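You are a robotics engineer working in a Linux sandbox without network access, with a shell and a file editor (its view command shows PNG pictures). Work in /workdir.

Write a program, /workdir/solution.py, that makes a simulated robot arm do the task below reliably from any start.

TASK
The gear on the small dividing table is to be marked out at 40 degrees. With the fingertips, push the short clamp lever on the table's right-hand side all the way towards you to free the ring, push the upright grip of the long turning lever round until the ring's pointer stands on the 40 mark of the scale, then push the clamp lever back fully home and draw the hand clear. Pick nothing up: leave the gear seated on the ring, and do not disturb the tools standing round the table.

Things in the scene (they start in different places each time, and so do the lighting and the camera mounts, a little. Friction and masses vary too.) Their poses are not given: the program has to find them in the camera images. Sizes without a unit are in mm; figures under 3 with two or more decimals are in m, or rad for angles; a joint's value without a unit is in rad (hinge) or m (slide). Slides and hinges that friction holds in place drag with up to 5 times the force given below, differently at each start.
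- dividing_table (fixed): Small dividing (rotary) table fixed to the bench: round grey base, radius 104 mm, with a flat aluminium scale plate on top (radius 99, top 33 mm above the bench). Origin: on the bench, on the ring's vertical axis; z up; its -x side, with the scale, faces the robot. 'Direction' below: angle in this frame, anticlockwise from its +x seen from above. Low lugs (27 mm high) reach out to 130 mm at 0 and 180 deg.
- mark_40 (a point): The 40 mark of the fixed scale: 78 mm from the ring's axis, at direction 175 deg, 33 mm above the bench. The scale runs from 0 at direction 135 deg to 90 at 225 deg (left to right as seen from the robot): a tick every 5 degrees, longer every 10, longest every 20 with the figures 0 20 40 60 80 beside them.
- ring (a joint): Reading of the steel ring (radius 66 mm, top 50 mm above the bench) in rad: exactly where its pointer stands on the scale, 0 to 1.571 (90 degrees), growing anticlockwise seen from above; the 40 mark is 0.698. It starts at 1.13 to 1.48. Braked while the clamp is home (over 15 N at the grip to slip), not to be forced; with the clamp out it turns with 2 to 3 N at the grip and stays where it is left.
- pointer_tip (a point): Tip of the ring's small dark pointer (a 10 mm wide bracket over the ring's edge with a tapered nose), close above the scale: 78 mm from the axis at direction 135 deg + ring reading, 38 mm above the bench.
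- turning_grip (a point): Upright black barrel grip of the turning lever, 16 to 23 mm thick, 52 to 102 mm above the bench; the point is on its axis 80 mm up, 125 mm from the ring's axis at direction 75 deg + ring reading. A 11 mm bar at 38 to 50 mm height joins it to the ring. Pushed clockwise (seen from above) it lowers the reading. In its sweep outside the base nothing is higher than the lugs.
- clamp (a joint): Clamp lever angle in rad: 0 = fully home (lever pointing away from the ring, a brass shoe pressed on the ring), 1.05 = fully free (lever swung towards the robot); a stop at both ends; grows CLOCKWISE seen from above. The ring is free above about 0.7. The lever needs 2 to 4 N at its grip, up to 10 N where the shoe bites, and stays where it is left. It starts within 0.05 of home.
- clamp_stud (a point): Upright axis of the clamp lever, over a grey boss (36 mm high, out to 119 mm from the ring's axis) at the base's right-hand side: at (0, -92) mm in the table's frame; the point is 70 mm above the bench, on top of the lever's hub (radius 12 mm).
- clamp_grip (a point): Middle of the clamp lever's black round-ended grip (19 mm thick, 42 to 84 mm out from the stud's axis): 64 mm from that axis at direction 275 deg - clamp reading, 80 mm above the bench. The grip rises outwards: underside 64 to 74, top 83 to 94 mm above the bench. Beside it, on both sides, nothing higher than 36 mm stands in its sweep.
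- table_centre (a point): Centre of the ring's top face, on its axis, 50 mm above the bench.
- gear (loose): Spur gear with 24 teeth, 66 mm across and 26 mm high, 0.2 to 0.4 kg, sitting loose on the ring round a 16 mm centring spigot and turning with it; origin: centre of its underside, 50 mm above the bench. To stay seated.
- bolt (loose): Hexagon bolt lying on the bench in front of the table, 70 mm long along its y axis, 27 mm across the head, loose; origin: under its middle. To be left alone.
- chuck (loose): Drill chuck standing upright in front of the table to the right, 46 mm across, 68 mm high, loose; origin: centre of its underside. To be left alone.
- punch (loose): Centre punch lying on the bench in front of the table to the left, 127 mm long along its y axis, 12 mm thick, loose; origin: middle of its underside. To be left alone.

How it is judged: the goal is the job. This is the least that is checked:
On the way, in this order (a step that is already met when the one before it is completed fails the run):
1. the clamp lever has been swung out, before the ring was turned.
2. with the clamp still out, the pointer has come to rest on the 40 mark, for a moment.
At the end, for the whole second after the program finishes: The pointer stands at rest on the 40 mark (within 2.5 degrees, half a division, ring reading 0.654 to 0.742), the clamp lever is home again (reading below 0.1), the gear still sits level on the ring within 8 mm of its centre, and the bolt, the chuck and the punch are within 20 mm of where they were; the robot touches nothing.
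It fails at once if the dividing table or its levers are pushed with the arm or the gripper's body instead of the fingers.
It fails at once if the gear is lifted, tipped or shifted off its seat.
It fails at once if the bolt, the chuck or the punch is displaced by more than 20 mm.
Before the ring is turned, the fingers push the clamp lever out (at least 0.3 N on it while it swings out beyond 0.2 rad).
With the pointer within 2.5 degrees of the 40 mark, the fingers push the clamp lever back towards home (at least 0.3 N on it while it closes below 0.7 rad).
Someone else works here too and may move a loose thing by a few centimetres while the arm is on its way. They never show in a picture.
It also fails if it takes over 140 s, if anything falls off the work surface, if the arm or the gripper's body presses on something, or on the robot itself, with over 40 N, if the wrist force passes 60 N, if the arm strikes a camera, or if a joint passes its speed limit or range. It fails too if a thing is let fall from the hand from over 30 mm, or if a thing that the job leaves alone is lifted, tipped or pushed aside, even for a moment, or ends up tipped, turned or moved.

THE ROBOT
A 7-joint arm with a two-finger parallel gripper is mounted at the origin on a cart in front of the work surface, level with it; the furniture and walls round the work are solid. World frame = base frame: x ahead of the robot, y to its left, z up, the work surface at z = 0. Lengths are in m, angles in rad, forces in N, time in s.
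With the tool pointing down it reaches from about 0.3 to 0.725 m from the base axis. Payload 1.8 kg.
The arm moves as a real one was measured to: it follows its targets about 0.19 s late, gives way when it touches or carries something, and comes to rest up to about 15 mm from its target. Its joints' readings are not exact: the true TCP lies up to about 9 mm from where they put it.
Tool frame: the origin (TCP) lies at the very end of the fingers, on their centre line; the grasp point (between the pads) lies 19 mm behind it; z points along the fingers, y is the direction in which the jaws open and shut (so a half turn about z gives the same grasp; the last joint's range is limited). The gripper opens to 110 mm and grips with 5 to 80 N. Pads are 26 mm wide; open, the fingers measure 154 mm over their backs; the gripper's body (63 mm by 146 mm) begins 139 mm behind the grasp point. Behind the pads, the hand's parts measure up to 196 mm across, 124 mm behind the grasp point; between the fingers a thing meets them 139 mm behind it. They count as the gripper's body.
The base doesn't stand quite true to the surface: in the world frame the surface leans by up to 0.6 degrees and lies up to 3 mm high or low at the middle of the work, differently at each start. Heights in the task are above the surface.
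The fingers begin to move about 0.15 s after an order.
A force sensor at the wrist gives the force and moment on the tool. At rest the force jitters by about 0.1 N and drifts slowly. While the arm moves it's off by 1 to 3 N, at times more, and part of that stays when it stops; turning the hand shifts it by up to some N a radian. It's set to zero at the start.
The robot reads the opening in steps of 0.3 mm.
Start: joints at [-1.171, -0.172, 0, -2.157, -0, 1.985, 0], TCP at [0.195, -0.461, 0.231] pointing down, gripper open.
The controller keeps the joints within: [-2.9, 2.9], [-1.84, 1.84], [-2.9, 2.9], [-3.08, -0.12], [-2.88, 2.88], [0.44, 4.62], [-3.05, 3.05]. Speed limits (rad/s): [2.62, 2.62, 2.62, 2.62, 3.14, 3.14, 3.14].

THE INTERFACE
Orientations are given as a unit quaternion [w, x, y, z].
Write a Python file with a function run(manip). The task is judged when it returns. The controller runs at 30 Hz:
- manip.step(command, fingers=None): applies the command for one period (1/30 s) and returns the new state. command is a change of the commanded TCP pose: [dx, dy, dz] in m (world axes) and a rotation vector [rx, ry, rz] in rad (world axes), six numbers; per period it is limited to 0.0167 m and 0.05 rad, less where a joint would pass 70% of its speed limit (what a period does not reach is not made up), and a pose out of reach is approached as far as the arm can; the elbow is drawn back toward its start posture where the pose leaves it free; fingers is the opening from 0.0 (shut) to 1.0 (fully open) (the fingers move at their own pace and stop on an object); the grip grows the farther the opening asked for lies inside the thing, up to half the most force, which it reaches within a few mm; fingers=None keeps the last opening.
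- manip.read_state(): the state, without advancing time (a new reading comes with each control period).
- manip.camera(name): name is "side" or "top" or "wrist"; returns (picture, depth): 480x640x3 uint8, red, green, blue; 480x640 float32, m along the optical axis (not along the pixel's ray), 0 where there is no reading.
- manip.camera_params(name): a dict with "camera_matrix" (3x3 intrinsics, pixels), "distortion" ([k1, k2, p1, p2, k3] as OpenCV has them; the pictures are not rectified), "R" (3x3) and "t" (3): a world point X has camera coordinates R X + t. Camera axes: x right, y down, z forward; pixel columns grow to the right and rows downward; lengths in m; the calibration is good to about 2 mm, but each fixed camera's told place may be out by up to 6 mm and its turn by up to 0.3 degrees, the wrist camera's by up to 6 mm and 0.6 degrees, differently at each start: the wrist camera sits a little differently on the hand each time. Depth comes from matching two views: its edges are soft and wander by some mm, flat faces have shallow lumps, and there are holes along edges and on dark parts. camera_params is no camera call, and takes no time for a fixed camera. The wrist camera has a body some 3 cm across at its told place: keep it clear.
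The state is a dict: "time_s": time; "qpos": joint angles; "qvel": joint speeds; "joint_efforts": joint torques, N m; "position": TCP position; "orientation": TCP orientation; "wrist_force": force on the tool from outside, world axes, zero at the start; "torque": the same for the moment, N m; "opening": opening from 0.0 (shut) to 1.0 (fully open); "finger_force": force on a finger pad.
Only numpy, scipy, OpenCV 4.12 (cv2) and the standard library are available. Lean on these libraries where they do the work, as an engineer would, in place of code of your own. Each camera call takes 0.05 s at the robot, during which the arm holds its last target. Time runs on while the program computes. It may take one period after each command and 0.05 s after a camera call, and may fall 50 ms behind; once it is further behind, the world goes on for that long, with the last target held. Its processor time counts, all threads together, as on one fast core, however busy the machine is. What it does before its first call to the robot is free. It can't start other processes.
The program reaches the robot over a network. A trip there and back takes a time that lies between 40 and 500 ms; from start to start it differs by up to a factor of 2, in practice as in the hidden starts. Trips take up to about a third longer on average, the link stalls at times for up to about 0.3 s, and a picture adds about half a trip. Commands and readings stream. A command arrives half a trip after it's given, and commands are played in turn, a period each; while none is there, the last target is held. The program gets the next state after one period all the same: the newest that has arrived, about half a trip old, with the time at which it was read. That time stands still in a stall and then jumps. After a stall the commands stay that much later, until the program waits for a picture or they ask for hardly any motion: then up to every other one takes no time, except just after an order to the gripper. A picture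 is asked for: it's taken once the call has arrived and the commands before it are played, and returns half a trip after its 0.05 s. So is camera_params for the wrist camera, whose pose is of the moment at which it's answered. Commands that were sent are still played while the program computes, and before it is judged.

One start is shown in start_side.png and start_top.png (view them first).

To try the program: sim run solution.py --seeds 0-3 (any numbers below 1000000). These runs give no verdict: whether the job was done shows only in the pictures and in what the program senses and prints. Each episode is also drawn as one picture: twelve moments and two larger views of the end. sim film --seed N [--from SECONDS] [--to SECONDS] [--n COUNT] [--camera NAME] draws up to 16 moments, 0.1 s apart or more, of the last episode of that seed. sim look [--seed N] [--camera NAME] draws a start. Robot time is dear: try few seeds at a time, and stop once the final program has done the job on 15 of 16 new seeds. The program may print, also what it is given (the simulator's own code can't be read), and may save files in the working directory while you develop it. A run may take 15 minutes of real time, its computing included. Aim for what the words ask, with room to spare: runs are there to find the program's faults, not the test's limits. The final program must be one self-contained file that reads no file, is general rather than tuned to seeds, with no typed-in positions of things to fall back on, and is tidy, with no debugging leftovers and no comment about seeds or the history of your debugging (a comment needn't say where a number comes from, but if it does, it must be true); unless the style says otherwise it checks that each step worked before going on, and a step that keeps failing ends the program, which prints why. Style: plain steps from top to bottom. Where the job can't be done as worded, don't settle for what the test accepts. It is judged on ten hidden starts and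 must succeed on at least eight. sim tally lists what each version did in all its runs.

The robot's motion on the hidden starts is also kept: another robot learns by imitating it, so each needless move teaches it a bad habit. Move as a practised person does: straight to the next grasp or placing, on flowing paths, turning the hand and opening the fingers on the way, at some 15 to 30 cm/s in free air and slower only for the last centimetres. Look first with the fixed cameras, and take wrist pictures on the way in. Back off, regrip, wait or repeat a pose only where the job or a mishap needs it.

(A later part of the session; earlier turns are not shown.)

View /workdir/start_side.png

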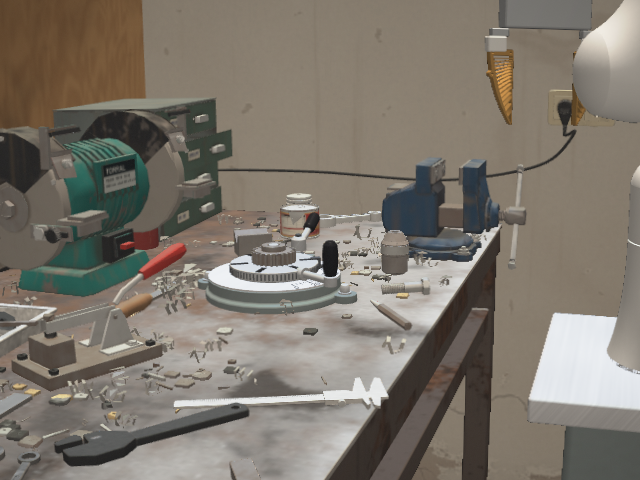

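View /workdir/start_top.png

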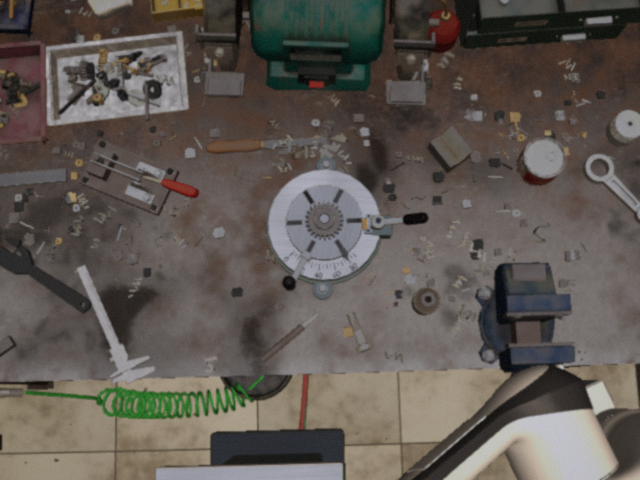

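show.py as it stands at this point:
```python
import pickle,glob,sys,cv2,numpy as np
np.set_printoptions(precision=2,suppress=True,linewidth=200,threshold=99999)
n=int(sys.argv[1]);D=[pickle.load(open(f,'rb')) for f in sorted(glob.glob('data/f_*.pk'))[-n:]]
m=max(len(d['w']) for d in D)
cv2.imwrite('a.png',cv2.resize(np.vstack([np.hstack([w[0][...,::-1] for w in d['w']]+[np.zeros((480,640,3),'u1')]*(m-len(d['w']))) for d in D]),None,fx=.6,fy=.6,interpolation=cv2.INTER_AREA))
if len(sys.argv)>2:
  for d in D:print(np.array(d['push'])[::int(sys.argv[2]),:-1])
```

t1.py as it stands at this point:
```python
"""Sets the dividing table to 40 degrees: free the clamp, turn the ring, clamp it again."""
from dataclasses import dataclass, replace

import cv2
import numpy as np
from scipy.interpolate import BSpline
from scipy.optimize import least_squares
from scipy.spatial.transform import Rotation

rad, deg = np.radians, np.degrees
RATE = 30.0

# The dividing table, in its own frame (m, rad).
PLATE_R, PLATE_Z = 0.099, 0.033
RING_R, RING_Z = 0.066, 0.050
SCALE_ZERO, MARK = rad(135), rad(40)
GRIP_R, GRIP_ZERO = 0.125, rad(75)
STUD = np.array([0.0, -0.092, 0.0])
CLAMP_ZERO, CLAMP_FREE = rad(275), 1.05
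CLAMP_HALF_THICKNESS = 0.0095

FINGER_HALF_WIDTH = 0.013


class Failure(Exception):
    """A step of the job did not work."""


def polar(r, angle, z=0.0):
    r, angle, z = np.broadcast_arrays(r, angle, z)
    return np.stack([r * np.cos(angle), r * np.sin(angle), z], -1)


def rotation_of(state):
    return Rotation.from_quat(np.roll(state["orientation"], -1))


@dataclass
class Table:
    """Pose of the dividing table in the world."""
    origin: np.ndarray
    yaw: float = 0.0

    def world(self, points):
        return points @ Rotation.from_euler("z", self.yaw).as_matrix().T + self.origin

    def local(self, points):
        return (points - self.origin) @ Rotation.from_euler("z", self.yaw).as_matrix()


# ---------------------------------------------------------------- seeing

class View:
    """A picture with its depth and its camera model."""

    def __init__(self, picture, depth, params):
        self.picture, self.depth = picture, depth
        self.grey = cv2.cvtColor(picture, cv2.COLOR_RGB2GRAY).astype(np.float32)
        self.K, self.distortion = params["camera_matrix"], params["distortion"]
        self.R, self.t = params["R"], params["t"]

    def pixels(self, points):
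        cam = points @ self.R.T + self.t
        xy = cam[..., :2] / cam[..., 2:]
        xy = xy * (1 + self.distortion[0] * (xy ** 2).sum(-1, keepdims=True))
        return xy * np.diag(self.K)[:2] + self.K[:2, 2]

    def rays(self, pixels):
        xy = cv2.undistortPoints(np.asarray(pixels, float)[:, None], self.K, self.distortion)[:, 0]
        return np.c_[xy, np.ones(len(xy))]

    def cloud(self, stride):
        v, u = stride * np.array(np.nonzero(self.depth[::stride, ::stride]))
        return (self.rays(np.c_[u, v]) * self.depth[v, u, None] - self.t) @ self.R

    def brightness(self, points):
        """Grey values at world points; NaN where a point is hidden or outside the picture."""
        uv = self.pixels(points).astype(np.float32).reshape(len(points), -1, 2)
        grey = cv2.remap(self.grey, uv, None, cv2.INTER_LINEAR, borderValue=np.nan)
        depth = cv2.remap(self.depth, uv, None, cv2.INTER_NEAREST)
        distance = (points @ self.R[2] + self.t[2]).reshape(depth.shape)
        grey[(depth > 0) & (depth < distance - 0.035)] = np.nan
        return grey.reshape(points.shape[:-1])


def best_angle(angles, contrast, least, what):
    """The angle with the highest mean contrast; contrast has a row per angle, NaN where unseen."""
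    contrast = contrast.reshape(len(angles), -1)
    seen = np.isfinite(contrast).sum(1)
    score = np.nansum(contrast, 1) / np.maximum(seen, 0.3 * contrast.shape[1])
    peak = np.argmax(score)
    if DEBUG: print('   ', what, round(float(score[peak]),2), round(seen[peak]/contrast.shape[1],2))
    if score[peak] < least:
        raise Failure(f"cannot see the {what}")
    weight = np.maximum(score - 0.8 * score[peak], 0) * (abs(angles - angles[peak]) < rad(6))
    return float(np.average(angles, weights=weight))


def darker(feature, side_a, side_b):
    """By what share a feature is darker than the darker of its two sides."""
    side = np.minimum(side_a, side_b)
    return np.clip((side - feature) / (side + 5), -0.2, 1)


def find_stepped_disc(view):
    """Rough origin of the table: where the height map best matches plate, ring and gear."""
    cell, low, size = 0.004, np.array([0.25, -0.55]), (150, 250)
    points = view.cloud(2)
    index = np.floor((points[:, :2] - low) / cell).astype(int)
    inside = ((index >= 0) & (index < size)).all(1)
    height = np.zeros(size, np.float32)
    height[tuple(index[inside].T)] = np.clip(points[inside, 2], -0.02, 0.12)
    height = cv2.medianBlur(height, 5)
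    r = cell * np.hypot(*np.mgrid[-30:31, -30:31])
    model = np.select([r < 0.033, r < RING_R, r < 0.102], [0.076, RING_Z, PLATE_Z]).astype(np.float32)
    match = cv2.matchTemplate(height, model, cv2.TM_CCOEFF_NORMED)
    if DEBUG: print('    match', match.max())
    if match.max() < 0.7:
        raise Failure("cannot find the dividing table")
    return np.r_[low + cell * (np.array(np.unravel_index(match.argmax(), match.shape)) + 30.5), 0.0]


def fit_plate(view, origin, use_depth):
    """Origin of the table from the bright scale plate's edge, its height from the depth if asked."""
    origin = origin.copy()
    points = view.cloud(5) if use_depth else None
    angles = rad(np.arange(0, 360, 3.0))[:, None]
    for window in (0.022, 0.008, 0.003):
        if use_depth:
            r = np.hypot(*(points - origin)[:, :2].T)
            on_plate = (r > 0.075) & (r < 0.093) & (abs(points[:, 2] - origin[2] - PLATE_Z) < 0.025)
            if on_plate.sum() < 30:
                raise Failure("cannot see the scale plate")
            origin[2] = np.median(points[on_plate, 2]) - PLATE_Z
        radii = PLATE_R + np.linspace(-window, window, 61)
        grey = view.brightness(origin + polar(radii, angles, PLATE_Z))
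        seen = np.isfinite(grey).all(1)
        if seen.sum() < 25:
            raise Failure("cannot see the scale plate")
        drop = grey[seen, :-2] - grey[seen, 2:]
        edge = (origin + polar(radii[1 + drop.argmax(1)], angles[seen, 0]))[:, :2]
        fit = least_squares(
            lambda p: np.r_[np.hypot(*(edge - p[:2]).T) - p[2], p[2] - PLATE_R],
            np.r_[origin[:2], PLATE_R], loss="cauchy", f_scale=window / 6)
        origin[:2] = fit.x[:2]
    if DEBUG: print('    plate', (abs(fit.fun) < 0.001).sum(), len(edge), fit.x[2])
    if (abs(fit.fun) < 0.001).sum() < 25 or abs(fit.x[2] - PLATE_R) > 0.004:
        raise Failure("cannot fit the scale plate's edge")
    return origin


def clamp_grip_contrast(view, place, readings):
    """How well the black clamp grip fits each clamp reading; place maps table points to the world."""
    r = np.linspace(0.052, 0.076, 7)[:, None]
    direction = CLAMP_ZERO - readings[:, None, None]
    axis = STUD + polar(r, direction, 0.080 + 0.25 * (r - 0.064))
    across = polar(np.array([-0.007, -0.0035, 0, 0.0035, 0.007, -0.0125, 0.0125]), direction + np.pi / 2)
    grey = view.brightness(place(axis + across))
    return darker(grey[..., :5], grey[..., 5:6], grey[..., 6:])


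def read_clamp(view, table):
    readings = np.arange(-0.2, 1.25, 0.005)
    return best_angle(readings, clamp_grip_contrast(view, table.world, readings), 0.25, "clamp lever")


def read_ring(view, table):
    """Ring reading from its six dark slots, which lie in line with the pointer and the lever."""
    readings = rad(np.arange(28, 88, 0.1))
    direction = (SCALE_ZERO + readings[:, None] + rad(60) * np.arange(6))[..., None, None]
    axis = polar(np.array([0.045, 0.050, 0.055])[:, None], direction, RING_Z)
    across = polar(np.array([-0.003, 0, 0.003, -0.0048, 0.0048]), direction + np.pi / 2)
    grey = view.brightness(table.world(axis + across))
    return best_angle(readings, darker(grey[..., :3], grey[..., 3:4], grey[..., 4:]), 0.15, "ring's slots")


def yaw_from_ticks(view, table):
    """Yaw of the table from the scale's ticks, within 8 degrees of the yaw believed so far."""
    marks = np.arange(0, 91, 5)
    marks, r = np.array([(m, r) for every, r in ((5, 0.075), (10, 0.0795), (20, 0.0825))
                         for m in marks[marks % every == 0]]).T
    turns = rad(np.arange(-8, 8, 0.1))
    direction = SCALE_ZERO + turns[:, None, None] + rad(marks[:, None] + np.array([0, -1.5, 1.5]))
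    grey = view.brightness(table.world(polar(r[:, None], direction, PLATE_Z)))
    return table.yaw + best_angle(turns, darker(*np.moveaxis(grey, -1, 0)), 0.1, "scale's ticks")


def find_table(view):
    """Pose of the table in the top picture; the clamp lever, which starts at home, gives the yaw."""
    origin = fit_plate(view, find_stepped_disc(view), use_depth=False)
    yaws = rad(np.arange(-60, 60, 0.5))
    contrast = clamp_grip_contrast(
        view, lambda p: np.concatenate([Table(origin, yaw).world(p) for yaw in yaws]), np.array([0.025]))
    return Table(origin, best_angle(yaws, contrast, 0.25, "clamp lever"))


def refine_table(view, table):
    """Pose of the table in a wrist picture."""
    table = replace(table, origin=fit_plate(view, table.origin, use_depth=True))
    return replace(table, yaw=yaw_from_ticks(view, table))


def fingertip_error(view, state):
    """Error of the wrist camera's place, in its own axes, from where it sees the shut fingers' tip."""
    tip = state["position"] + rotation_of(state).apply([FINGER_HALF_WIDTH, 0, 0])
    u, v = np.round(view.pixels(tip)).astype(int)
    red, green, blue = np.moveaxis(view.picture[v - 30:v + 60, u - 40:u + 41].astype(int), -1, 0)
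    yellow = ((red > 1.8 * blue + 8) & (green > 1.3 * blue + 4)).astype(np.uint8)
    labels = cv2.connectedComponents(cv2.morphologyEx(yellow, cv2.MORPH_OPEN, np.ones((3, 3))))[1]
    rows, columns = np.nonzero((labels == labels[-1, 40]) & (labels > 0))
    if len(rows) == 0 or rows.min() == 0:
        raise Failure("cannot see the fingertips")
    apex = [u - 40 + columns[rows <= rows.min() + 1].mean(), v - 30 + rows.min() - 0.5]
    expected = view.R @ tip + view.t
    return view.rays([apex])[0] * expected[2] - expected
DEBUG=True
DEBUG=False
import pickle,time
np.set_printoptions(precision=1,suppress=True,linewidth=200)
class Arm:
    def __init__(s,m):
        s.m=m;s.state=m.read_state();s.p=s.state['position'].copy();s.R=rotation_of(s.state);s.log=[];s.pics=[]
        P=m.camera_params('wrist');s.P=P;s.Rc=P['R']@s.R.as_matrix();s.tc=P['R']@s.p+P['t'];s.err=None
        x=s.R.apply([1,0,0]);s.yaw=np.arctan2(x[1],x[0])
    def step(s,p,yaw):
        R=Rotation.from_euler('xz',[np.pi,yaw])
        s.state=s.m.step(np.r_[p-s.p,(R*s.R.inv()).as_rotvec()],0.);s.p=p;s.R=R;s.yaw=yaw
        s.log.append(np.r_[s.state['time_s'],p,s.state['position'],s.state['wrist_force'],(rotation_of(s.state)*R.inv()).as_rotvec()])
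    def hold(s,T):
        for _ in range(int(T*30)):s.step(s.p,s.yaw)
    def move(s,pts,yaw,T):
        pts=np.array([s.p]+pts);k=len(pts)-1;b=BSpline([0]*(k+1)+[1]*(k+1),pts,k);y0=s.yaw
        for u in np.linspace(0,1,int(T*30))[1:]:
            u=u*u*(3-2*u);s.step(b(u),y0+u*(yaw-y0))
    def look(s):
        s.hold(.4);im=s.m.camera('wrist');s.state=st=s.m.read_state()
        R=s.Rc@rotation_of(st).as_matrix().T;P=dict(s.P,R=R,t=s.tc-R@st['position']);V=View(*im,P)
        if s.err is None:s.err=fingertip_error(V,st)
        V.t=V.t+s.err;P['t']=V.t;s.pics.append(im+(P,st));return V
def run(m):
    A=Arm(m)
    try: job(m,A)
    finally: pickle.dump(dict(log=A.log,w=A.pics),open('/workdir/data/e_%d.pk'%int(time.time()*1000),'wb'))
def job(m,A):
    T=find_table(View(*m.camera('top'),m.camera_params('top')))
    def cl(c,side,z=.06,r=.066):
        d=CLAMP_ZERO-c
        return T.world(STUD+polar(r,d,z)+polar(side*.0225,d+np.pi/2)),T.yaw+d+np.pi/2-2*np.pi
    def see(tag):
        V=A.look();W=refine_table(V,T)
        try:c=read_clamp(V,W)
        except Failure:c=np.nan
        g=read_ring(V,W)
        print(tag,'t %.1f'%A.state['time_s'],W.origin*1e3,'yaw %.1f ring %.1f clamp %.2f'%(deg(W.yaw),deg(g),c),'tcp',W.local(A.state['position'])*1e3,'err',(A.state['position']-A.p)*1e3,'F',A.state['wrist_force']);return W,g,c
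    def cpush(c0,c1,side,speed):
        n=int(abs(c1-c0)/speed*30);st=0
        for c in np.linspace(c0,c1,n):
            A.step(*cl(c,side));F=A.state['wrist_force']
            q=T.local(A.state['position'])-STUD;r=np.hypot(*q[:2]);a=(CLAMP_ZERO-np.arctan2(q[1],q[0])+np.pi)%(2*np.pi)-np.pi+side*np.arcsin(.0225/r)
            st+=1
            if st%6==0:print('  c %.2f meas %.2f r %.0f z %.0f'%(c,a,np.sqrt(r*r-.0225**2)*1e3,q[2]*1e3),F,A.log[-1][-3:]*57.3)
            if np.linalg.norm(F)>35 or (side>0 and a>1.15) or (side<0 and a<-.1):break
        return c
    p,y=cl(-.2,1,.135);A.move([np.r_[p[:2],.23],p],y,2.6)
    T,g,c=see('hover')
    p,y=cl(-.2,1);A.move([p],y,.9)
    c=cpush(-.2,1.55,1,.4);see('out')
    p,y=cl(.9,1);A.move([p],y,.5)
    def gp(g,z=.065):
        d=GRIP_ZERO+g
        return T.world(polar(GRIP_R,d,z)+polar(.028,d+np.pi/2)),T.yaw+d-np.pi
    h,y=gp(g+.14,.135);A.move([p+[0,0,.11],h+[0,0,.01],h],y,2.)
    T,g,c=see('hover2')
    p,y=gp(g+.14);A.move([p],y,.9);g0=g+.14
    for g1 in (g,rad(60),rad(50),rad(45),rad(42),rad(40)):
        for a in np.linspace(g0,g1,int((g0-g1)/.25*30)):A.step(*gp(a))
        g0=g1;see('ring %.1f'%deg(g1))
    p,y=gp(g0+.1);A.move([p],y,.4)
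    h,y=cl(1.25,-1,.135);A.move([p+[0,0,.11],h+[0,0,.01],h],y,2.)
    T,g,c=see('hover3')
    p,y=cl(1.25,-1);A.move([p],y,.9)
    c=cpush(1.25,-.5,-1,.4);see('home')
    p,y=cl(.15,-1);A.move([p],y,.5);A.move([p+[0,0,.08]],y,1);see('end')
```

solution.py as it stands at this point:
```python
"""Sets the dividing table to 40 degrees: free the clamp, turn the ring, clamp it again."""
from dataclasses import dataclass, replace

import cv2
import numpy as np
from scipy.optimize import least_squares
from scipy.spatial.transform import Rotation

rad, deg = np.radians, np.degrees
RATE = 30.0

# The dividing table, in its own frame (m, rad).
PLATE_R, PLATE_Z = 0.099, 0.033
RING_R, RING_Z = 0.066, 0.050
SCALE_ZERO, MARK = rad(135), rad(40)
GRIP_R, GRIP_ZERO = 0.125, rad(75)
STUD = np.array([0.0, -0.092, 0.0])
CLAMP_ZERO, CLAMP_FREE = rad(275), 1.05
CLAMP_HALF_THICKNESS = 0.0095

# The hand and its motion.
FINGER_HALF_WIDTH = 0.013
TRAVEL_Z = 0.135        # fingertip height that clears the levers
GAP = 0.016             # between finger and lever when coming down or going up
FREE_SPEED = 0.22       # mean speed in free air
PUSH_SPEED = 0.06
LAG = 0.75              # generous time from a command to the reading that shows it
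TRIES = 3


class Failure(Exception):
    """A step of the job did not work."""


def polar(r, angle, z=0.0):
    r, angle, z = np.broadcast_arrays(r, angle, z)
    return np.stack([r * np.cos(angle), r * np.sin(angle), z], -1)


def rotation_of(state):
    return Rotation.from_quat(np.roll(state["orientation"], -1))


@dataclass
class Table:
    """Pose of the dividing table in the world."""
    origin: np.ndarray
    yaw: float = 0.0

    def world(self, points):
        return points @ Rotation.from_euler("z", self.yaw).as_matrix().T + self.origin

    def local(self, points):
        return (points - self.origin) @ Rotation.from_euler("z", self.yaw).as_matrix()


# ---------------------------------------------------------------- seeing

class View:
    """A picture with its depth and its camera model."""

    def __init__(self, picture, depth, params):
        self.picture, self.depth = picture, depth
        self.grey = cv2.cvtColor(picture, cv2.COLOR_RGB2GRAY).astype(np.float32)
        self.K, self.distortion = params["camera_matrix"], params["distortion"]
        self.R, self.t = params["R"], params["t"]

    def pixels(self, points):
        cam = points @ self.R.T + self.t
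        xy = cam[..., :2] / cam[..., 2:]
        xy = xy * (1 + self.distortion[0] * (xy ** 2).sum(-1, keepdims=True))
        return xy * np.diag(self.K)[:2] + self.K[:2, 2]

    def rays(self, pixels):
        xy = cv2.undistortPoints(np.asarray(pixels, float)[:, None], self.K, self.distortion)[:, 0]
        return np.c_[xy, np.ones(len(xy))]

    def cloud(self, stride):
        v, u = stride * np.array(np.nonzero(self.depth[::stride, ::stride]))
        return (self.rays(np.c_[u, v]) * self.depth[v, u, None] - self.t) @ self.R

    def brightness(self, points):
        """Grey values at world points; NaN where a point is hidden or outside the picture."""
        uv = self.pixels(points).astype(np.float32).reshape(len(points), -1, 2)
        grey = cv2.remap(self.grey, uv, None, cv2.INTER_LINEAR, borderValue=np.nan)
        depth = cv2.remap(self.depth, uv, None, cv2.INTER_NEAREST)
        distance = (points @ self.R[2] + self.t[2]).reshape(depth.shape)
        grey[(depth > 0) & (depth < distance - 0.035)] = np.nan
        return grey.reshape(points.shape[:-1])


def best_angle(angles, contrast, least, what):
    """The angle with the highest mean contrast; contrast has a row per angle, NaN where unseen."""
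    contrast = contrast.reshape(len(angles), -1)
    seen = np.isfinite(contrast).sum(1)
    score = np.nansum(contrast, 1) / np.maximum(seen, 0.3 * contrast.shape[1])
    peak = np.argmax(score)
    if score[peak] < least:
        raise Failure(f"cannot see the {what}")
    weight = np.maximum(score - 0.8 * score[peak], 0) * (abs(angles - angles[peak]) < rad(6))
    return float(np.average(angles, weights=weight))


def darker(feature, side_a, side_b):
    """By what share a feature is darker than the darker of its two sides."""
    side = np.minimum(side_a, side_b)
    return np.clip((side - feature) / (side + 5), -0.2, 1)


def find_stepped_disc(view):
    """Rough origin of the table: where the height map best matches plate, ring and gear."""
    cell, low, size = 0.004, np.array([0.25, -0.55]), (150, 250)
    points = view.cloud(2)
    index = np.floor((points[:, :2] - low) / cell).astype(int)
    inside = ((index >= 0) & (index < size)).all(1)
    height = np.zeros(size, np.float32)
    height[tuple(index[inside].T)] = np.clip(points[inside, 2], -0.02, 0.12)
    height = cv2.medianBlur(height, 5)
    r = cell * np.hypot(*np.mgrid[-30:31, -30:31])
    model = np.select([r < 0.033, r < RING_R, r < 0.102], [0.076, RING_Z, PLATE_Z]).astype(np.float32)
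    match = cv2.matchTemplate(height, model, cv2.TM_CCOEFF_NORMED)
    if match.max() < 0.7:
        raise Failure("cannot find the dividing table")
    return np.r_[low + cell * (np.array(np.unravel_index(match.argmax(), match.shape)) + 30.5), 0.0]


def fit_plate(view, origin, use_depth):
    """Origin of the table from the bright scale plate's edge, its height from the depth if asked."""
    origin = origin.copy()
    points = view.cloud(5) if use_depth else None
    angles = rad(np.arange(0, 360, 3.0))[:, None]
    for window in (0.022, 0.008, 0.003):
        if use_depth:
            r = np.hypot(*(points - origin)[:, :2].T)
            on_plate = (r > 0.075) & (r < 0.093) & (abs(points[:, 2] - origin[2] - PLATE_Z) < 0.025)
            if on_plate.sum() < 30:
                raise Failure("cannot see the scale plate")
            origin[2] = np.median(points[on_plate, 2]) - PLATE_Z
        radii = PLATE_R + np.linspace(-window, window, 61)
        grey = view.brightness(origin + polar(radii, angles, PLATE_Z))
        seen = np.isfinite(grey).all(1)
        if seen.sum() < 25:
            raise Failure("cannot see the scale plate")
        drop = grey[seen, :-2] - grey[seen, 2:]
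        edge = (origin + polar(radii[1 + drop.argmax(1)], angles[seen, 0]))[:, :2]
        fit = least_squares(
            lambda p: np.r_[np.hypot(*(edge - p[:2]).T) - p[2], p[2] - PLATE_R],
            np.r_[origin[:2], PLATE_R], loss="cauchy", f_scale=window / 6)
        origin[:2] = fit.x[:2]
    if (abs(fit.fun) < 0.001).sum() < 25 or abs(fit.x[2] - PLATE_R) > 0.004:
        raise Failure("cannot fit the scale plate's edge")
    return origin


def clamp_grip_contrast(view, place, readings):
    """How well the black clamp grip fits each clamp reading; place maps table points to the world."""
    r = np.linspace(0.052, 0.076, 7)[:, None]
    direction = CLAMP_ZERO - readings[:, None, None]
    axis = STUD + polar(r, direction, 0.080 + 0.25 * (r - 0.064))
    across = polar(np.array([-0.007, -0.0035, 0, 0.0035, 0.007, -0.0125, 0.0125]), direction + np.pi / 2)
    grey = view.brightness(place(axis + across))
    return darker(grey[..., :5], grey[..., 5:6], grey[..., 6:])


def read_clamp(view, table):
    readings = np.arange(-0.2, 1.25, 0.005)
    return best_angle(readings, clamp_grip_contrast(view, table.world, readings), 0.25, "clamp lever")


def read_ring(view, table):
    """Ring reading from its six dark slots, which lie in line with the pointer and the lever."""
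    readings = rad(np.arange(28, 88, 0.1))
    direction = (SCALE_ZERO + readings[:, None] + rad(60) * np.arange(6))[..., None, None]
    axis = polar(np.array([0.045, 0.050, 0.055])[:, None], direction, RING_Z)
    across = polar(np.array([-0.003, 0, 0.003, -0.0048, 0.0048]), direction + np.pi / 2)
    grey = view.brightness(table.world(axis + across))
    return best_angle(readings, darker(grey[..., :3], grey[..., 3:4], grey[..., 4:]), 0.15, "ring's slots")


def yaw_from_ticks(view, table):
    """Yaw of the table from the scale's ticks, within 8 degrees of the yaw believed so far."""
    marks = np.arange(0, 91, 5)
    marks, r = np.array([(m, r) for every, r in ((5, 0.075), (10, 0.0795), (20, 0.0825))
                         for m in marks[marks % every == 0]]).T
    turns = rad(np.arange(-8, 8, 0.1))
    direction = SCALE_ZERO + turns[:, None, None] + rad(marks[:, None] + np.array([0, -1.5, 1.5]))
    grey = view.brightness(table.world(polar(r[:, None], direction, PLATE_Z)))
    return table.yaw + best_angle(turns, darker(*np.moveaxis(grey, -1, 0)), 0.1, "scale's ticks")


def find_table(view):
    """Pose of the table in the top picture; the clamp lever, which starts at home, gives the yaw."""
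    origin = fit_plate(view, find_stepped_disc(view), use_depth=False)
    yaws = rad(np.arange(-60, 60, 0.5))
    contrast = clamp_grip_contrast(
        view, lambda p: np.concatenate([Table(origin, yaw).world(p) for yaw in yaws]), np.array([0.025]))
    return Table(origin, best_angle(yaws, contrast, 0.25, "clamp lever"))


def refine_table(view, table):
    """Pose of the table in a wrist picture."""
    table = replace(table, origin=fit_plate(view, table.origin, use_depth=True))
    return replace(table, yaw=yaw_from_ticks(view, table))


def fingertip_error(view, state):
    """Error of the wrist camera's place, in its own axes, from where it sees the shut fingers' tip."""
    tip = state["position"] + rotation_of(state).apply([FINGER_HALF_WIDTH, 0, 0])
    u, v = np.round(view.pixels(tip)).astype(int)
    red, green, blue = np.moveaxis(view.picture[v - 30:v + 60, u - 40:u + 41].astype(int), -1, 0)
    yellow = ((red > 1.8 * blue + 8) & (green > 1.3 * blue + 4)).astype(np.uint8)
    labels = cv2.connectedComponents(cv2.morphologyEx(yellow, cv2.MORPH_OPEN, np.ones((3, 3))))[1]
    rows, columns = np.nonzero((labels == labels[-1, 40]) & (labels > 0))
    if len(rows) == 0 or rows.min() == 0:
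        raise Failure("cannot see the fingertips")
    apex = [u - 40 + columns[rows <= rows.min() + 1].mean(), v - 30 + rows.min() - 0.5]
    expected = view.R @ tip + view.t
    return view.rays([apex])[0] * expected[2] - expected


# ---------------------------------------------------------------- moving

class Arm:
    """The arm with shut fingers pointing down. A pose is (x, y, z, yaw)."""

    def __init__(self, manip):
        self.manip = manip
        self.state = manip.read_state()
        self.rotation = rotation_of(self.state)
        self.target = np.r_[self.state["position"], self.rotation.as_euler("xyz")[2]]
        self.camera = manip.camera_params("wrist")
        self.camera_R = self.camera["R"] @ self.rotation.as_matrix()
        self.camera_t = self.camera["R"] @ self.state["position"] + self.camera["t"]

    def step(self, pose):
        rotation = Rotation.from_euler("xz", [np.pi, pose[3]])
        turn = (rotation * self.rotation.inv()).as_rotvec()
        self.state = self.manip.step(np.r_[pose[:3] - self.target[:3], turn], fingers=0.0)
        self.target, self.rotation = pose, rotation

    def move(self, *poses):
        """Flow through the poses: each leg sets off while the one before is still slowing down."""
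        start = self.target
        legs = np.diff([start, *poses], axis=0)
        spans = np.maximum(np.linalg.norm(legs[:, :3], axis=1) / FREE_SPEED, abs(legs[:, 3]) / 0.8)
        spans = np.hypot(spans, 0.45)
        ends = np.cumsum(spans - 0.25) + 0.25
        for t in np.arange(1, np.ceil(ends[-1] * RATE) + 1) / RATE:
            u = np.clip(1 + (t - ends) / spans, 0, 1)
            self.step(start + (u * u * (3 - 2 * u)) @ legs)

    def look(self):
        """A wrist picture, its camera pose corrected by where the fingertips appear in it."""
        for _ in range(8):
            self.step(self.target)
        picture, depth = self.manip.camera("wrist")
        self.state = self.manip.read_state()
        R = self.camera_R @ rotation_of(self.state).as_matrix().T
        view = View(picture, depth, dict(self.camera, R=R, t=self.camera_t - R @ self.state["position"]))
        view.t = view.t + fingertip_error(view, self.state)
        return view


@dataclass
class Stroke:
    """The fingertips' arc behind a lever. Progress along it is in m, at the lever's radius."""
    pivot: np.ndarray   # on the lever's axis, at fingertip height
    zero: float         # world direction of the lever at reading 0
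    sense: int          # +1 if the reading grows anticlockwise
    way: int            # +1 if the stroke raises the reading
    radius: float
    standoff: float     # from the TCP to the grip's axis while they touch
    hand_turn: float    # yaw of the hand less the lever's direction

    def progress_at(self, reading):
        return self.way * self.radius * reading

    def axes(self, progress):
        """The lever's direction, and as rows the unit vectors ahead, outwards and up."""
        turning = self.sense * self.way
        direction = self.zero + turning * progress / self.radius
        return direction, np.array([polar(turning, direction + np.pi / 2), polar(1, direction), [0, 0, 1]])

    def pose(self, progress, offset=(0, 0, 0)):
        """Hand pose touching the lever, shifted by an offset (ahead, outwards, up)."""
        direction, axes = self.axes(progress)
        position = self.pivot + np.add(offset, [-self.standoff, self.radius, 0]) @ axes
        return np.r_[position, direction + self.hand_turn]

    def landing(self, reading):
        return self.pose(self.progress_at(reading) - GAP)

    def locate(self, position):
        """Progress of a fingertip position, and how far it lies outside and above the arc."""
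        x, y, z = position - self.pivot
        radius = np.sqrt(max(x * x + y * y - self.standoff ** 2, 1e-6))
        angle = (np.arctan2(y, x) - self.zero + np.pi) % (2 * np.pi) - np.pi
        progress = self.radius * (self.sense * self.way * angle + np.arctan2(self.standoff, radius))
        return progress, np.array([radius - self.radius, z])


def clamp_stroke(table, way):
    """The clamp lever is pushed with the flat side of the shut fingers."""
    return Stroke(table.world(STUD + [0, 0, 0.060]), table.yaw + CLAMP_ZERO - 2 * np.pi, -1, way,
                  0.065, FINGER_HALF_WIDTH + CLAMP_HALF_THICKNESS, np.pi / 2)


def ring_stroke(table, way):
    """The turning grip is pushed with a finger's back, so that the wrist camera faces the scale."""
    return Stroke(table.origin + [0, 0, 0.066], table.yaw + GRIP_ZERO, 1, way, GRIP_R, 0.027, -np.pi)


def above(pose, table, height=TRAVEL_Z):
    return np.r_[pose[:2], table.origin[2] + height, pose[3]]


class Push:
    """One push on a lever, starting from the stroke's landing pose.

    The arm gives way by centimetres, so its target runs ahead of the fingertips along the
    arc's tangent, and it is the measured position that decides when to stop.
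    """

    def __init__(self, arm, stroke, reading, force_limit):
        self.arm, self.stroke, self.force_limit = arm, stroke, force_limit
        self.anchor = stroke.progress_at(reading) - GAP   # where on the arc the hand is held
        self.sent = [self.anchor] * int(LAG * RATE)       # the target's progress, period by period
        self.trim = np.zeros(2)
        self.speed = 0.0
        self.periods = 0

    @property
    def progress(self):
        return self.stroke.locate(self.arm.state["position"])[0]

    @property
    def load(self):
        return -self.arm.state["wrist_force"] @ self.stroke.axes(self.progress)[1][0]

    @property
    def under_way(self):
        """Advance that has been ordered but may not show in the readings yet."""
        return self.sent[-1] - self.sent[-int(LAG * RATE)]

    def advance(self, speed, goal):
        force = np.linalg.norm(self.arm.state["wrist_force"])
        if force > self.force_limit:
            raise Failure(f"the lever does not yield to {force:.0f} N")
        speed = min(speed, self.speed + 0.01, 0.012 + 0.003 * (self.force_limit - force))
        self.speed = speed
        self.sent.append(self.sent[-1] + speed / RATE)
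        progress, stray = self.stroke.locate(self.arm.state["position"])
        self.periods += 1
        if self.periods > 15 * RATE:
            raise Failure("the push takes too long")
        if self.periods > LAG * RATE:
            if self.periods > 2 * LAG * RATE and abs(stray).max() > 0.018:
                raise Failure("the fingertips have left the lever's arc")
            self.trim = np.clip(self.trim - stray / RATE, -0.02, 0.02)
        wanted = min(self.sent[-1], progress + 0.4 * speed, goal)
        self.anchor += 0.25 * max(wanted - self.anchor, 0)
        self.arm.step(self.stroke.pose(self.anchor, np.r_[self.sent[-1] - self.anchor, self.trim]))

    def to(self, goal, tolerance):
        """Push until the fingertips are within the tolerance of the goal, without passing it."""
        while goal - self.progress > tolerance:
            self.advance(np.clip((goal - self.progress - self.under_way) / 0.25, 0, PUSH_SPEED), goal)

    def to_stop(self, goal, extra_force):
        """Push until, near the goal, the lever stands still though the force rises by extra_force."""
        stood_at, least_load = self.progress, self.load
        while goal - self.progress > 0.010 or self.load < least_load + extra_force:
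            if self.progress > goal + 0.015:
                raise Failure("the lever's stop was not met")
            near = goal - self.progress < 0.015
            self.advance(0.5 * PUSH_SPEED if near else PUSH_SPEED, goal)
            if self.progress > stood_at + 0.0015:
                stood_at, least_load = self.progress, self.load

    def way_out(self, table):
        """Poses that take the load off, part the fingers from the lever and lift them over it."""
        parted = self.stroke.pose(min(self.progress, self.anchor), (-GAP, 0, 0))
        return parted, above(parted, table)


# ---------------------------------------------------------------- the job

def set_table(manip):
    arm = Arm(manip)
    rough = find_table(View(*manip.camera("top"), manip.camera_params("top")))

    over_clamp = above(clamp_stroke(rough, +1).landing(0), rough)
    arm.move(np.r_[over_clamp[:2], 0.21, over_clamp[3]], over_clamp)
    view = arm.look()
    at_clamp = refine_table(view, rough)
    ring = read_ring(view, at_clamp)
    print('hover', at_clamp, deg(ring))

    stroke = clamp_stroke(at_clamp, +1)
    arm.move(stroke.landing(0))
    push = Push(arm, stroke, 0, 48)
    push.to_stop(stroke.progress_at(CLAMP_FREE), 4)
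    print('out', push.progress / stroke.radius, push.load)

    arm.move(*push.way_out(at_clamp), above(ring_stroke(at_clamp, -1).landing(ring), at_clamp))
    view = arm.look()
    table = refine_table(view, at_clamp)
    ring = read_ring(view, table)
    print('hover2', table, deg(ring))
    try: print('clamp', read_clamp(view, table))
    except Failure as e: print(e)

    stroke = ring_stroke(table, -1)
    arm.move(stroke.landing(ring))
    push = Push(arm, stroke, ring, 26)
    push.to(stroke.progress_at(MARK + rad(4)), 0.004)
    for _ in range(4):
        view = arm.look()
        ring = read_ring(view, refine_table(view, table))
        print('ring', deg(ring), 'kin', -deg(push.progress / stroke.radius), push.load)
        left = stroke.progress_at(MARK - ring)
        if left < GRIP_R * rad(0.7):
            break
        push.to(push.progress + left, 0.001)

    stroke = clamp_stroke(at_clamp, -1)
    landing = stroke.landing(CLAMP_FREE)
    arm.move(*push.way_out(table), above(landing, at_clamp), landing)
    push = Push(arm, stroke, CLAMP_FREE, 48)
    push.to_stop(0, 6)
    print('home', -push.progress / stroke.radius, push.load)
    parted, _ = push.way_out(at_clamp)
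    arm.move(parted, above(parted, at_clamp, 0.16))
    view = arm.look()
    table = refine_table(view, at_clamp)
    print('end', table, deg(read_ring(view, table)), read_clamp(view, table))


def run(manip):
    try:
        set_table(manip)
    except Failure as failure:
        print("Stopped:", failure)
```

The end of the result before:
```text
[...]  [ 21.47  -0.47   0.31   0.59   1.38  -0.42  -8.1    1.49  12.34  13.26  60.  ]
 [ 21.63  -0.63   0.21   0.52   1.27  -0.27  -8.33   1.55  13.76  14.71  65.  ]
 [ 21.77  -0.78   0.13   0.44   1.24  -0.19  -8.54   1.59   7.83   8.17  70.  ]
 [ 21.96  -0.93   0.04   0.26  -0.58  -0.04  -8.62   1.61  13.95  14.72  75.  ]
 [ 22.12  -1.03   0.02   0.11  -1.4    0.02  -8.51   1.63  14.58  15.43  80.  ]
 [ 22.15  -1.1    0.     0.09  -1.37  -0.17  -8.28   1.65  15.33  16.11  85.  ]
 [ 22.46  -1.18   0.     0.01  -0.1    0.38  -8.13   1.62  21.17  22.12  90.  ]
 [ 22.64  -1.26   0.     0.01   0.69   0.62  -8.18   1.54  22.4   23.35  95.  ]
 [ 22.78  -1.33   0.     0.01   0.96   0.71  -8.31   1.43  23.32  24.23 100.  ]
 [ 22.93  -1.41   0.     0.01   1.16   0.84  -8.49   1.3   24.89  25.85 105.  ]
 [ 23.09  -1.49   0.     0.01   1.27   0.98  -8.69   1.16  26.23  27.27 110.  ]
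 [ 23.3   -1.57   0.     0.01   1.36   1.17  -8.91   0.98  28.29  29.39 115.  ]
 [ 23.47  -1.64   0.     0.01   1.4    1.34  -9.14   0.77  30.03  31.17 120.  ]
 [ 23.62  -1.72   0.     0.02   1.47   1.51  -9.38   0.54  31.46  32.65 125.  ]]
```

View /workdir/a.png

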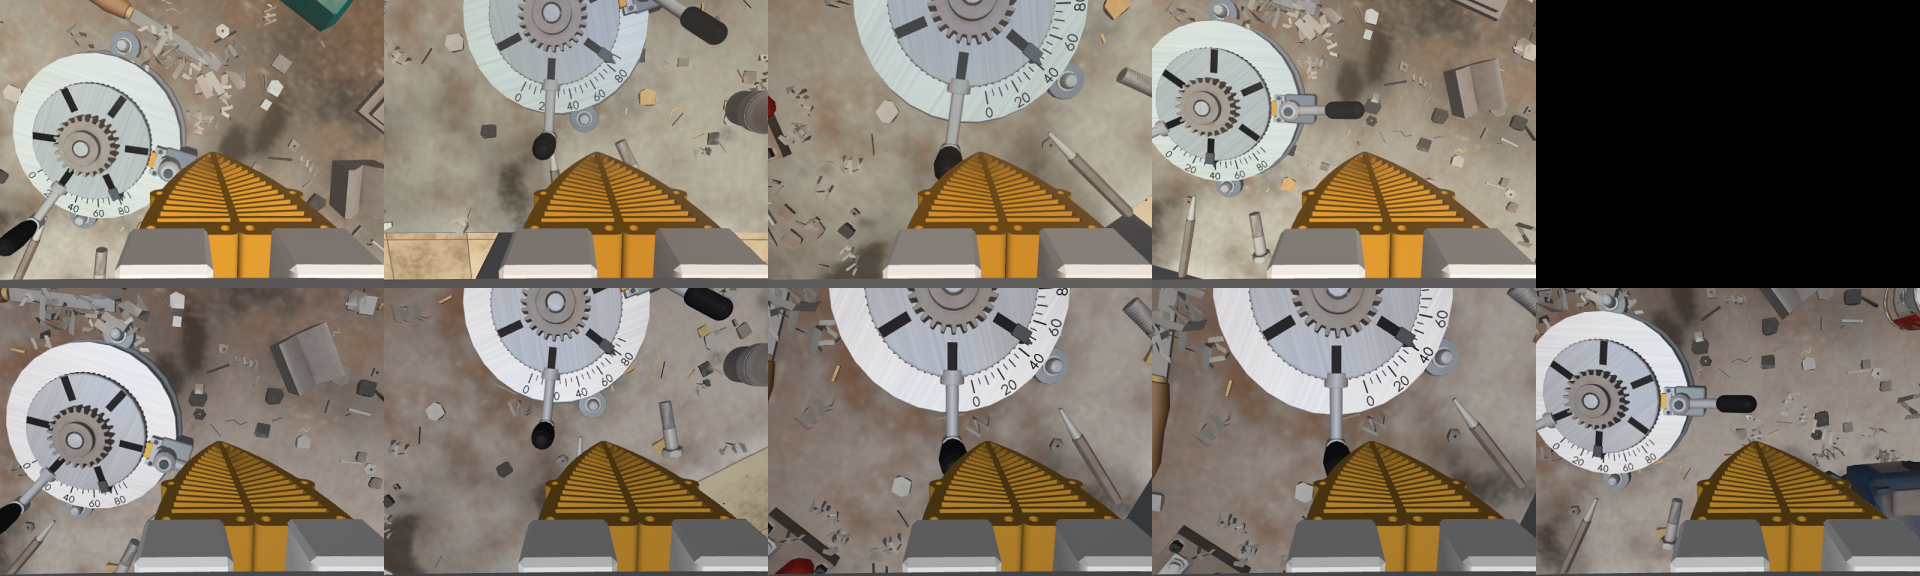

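```bash
cd /workdir; python3 - <<'E'
s=open('solution.py').read()
s=s[:s.index('class Push:')]
s=s.replace('''PUSH_SPEED = 0.06
LAG = 0.75              # generous time from a command to the reading that shows it
TRIES = 3
''','''PUSH_SPEED = 0.06
CREEP_SPEED = 0.022     # onto a lever's stop
STIFFNESS = 380.0       # N/m; a little more than the arm's, so that a push ends short rather than long
TRIES = 3
''')
s=s.replace("def move(self, *poses):","def move(self, *poses, overlap=0.25):").replace("np.cumsum(spans - 0.25) + 0.25","np.cumsum(spans - overlap) + overlap")
s=s.replace("GRIP_R, 0.027, -np.pi","GRIP_R, 0.024, -np.pi")
s+='''class Push:
    """One push on a lever, starting from the stroke's landing pose.

    The arm gives way by centimetres, so its target runs ahead of the fingertips along the arc's
    tangent. Readings come late; the target less the give tells where the fingertips will end up.
    A push that goes wrong breaks off and says why in `trouble`.
    """

    def __init__(self, arm, stroke, reading, force_limit):
        self.arm, self.stroke, self.force_limit = arm, stroke, force_limit
        self.sent = stroke.progress_at(reading) - GAP   # progress of the target
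        self.anchor = self.sent                         # where on the arc the tangent is taken
        self.progress = self.sent                       # measured
        self.trim = np.zeros(2)                         # outwards and up, against sag
        self.speed = 0.0
        self.loads = [0.0]                              # force against the push, period by period
        self.trouble = None

    @property
    def load(self):
        return np.median(self.loads[-5:])

    def left_to(self, goal):
        return goal - (self.sent - max(np.mean(self.loads[-10:]), 0) / STIFFNESS)

    def advance(self, speed, goal):
        """Move the target on for one period, more slowly as the force nears its limit."""
        elapsed = len(self.loads) / RATE
        reserve = self.force_limit - self.load
        self.speed = min(speed, self.speed + 0.01, 0.01 + 0.003 * max(reserve, 0))
        self.sent += self.speed / RATE
        self.anchor += 0.25 * max(min(self.sent, self.progress + 0.4 * self.speed, goal) - self.anchor, 0)
        self.arm.step(self.stroke.pose(self.anchor, np.r_[self.sent - self.anchor, self.trim]))

        self.progress, stray = self.stroke.locate(self.arm.state["position"])
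        force = self.arm.state["wrist_force"]
        self.loads.append(-force @ self.stroke.axes(self.anchor)[1][0])
        if elapsed > 0.75:
            self.trim = np.clip(self.trim - 0.7 * stray / RATE, -0.015, 0.015)
        if reserve < 0 or np.linalg.norm(force) > 52:
            self.trouble = f"the lever does not yield to {self.load:.0f} N"
        elif elapsed > 1.5 and abs(stray).max() > 0.018:
            self.trouble = "the fingertips left the lever's arc"
        elif elapsed > 12:
            self.trouble = "the push took too long"

    def to(self, goal):
        """Push until the fingertips are bound to come to rest at the goal or a little before it."""
        while not self.trouble and self.left_to(goal) > 0.002:
            self.advance(min(self.left_to(goal) / 0.2, PUSH_SPEED), goal)

    def further(self, distance):
        """Push on by a short distance; the arm is already loaded, so the lever follows one to one."""
        end, goal = self.sent + distance, self.anchor + distance
        while not self.trouble and end - self.sent > 0.0003:
            self.advance(min((end - self.sent) / 0.1, 0.5 * PUSH_SPEED), goal)

    def to_stop(self, goal, extra_force):
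        """Push until, near the goal, the lever stands still though the force rises by extra_force."""
        stood_at, least_load = self.progress, self.load
        while not self.trouble and (goal - self.progress > 0.012 or self.load < least_load + extra_force):
            self.advance(np.clip((self.left_to(goal) - 0.005) / 0.25, CREEP_SPEED, PUSH_SPEED), goal)
            if self.progress > stood_at + 0.0015:
                stood_at, least_load = self.progress, self.load
            least_load = min(least_load, self.load)
            if self.progress > goal + 0.025:
                self.trouble = "the lever's stop was not met"

    def way_out(self, table, height=TRAVEL_Z):
        """Poses that take the load off, part the fingers from the lever and lift them over it."""
        if self.trouble:
            print("Push broken off:", self.trouble)
        parted = self.stroke.pose(self.progress, (-GAP, 0, 0))
        return [parted, above(parted, table, height)]


# ---------------------------------------------------------------- the job
# The joint readings misplace the hand differently from pose to pose, so each lever is
# approached with the table's pose as the wrist camera saw it from near that lever.

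def look_over_clamp(arm, table):
    """Go to just above and behind the clamp lever; returns the table's pose seen from there."""
    lookout = above(clamp_stroke(table, +1).landing(-0.1), table, 0.15)
    arm.move(np.r_[lookout[:2], arm.target[2] - 0.02, lookout[3]], lookout, overlap=0.45)
    return refine_table(arm.look(), table)


def free_clamp(arm, table):
    """Push the clamp lever out, then look from the front of the table, on the way to the turning grip.

    Returns the table's pose seen from there, the ring's reading and where the clamp's stop was felt.
    """
    stroke = clamp_stroke(table, +1)
    lookout = np.r_[table.world(np.array([-0.128, 0, TRAVEL_Z])), table.yaw - rad(20)]
    clamp, way_in = 0.0, []
    for attempt in range(TRIES):
        arm.move(*way_in, stroke.landing(clamp))
        push = Push(arm, stroke, clamp, force_limit=45)
        push.to_stop(stroke.progress_at(CLAMP_FREE), extra_force=3 + 5 * attempt)
        arm.move(*push.way_out(table), lookout)

        view = arm.look()
        seen = refine_table(view, table)
        clamp = read_clamp(view, seen)
        if clamp > CLAMP_FREE - 0.12:
            return seen, read_ring(view, seen), max(push.progress / stroke.radius, CLAMP_FREE)
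        print(f"The clamp lever is only at {clamp:.2f} rad.")
        way_in = [above(stroke.landing(clamp), table)]
    raise Failure("the clamp lever does not come free")


def turn_ring(arm, table, ring):
    """Push the grip to just short of the mark, read the scale and push on by what is left.

    Returns the poses that lead away from the grip.
    """
    way_out = []
    for _ in range(TRIES):
        way = -1 if ring > MARK else +1
        stroke = ring_stroke(table, way)
        arm.move(*way_out, above(stroke.landing(ring), table), stroke.landing(ring))
        push = Push(arm, stroke, ring, force_limit=24)
        push.to(max(stroke.progress_at(MARK - way * rad(3.5)), stroke.progress_at(ring)))
        for nudge in range(7):
            view = arm.look()
            ring = read_ring(view, refine_table(view, table))
            left = way * (MARK - ring)
            if left < rad(1.0) or push.trouble or nudge == 6:
                break
            push.further(GRIP_R * left)
        way_out = push.way_out(table)
        if abs(ring - MARK) < rad(1.4):
            return way_out
        print(f"The pointer stands at {deg(ring):.1f} degrees.")
    arm.move(*way_out)
    raise Failure("the pointer does not come to the 40 mark")


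def close_clamp(arm, table, clamp, way_in):
    """Push the clamp lever home and lift the hand clear; returns the ring's and the clamp's readings."""
    stroke = clamp_stroke(table, -1)
    for attempt in range(TRIES):
        arm.move(*way_in, above(stroke.landing(clamp), table), stroke.landing(clamp))
        push = Push(arm, stroke, clamp, force_limit=45)
        push.to_stop(stroke.progress_at(0), extra_force=5 + 5 * attempt)
        arm.move(*push.way_out(table, 0.17))

        view = arm.look()
        seen = refine_table(view, table)
        clamp, way_in = read_clamp(view, seen), []
        if clamp < 0.065:
            return read_ring(view, seen), clamp
        print(f"The clamp lever is still at {clamp:.2f} rad.")
    raise Failure("the clamp lever does not go home")


def run(manip):
    arm = Arm(manip)
    try:
        table = find_table(View(*manip.camera("top"), manip.camera_params("top")))
        table_at_clamp = look_over_clamp(arm, table)
        table_at_grip, ring, clamp = free_clamp(arm, table_at_clamp)
        way_out = turn_ring(arm, table_at_grip, ring)
        ring, clamp = close_clamp(arm, table_at_clamp, clamp, way_out)
        if abs(ring - MARK) > rad(2.5):
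            raise Failure(f"the pointer has moved to {deg(ring):.1f} degrees")
        print(f"Done: pointer at {deg(ring):.1f} degrees, clamp lever at {clamp:.2f} rad.")
    except Failure as failure:
        print("Stopped:", failure)
'''
open('solution.py','w').write(s)
h=open('harness.txt').read()
h=h.replace("self.sent[-1]","self.sent").replace("self.periods","len(self.loads)")
h=h.replace("def run(m):","""_rr,_rc,_wo,_ba,_rt=read_ring,read_clamp,Push.way_out,best_angle,refine_table
_O=[]
def read_ring(v,t):
    r=_rr(v,t);_O.append('ring %.1f'%deg(r));return r
def read_clamp(v,t):
    r=_rc(v,t);_O.append('clamp %.2f'%r);return r
def _w(self,*a):
    _O.append('[felt %.2f run %.0f end %.0f]'%(self.stroke.way*self.progress/self.stroke.radius,np.median(self.loads[-45:]),self.load));return _wo(self,*a)
Push.way_out=_w
def run(m):""").replace("print(n);","print(n,*_O);")
open('harness.txt','w').write(h)
E
cat solution.py harness.txt > dbg.py; sim run dbg.py --seeds 2-5; python3 show.py 4
```

View /workdir/a.png

```text
seed 2: ran (24.87 s)
  peaks (forces smoothed over 0.04 s; joint_speed as a share of its limit): {'wrist_N': 15.45, 'joint_speed': 0.32}
  printed:
    Done: pointer at 39.3 degrees, clamp lever at -0.02 rad.
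    /workdir/data/f_1799214109226.pk [felt 1.23 run 5 end 9] clamp 1.05 ring 71.4 ring 44.6 ring 40.1 [felt 0.76 run 4 end 4] [felt 0.04 run 7 end 11] clamp -0.02 ring 39.3
seed 3: ran (26.95 s)
  peaks (forces smoothed over 0.04 s; joint_speed as a share of its limit): {'wrist_N': 23.53, 'joint_speed': 0.28}
  printed:
    Done: pointer at 38.4 degrees, clamp lever at -0.02 rad.
    /workdir/data/f_1799214108975.pk [felt 1.22 run 9 end 12] clamp 1.05 ring 82.9 ring 47.8 ring 39.2 [felt 0.79 run 3 end 3] [felt 0.01 run 13 end 17] clamp -0.02 ring 38.4
seed 4: ran (25.66 s)
  peaks (forces smoothed over 0.04 s; joint_speed as a share of its limit): {'wrist_N': 18.53, 'joint_speed': 0.3}
  printed:
    Done: pointer at 40.5 degrees, clamp lever at -0.04 rad.
    /workdir/data/f_1799214107182.pk [felt 1.22 run 8 end 11] clamp 1.05 ring 74.9 ring 45.2 ring 40.6 [felt 0.77 run 6 end 6] [felt 0.02 run 10 end 13] clamp -0.04 ring 40.5
seed 5: ran (25.72 s)
  peaks (forces smoothed over 0.04 s; joint_speed as a share of its limit): {'wrist_N': 18.86, 'joint_speed': 0.29}
  printed:
    Done: pointer at 40.5 degrees, clamp lever at -0.02 rad.
    /workdir/data/f_1799214109097.pk [felt 1.21 run 7 end 10] clamp 1.05 ring 78.2 ring 44.7 ring 40.5 [felt 0.77 run 9 end 9] [felt 0.05 run 10 end 15] clamp -0.02 ring 40.5
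seed 2 drawn, picture: /workdir/pics/film_18_2.png
seed 3 drawn, picture: /workdir/pics/film_18_3.png
seed 4 drawn, picture: /workdir/pics/film_18_4.png
seed 5 drawn, picture: /workdir/pics/film_18_5.png
4 run
```

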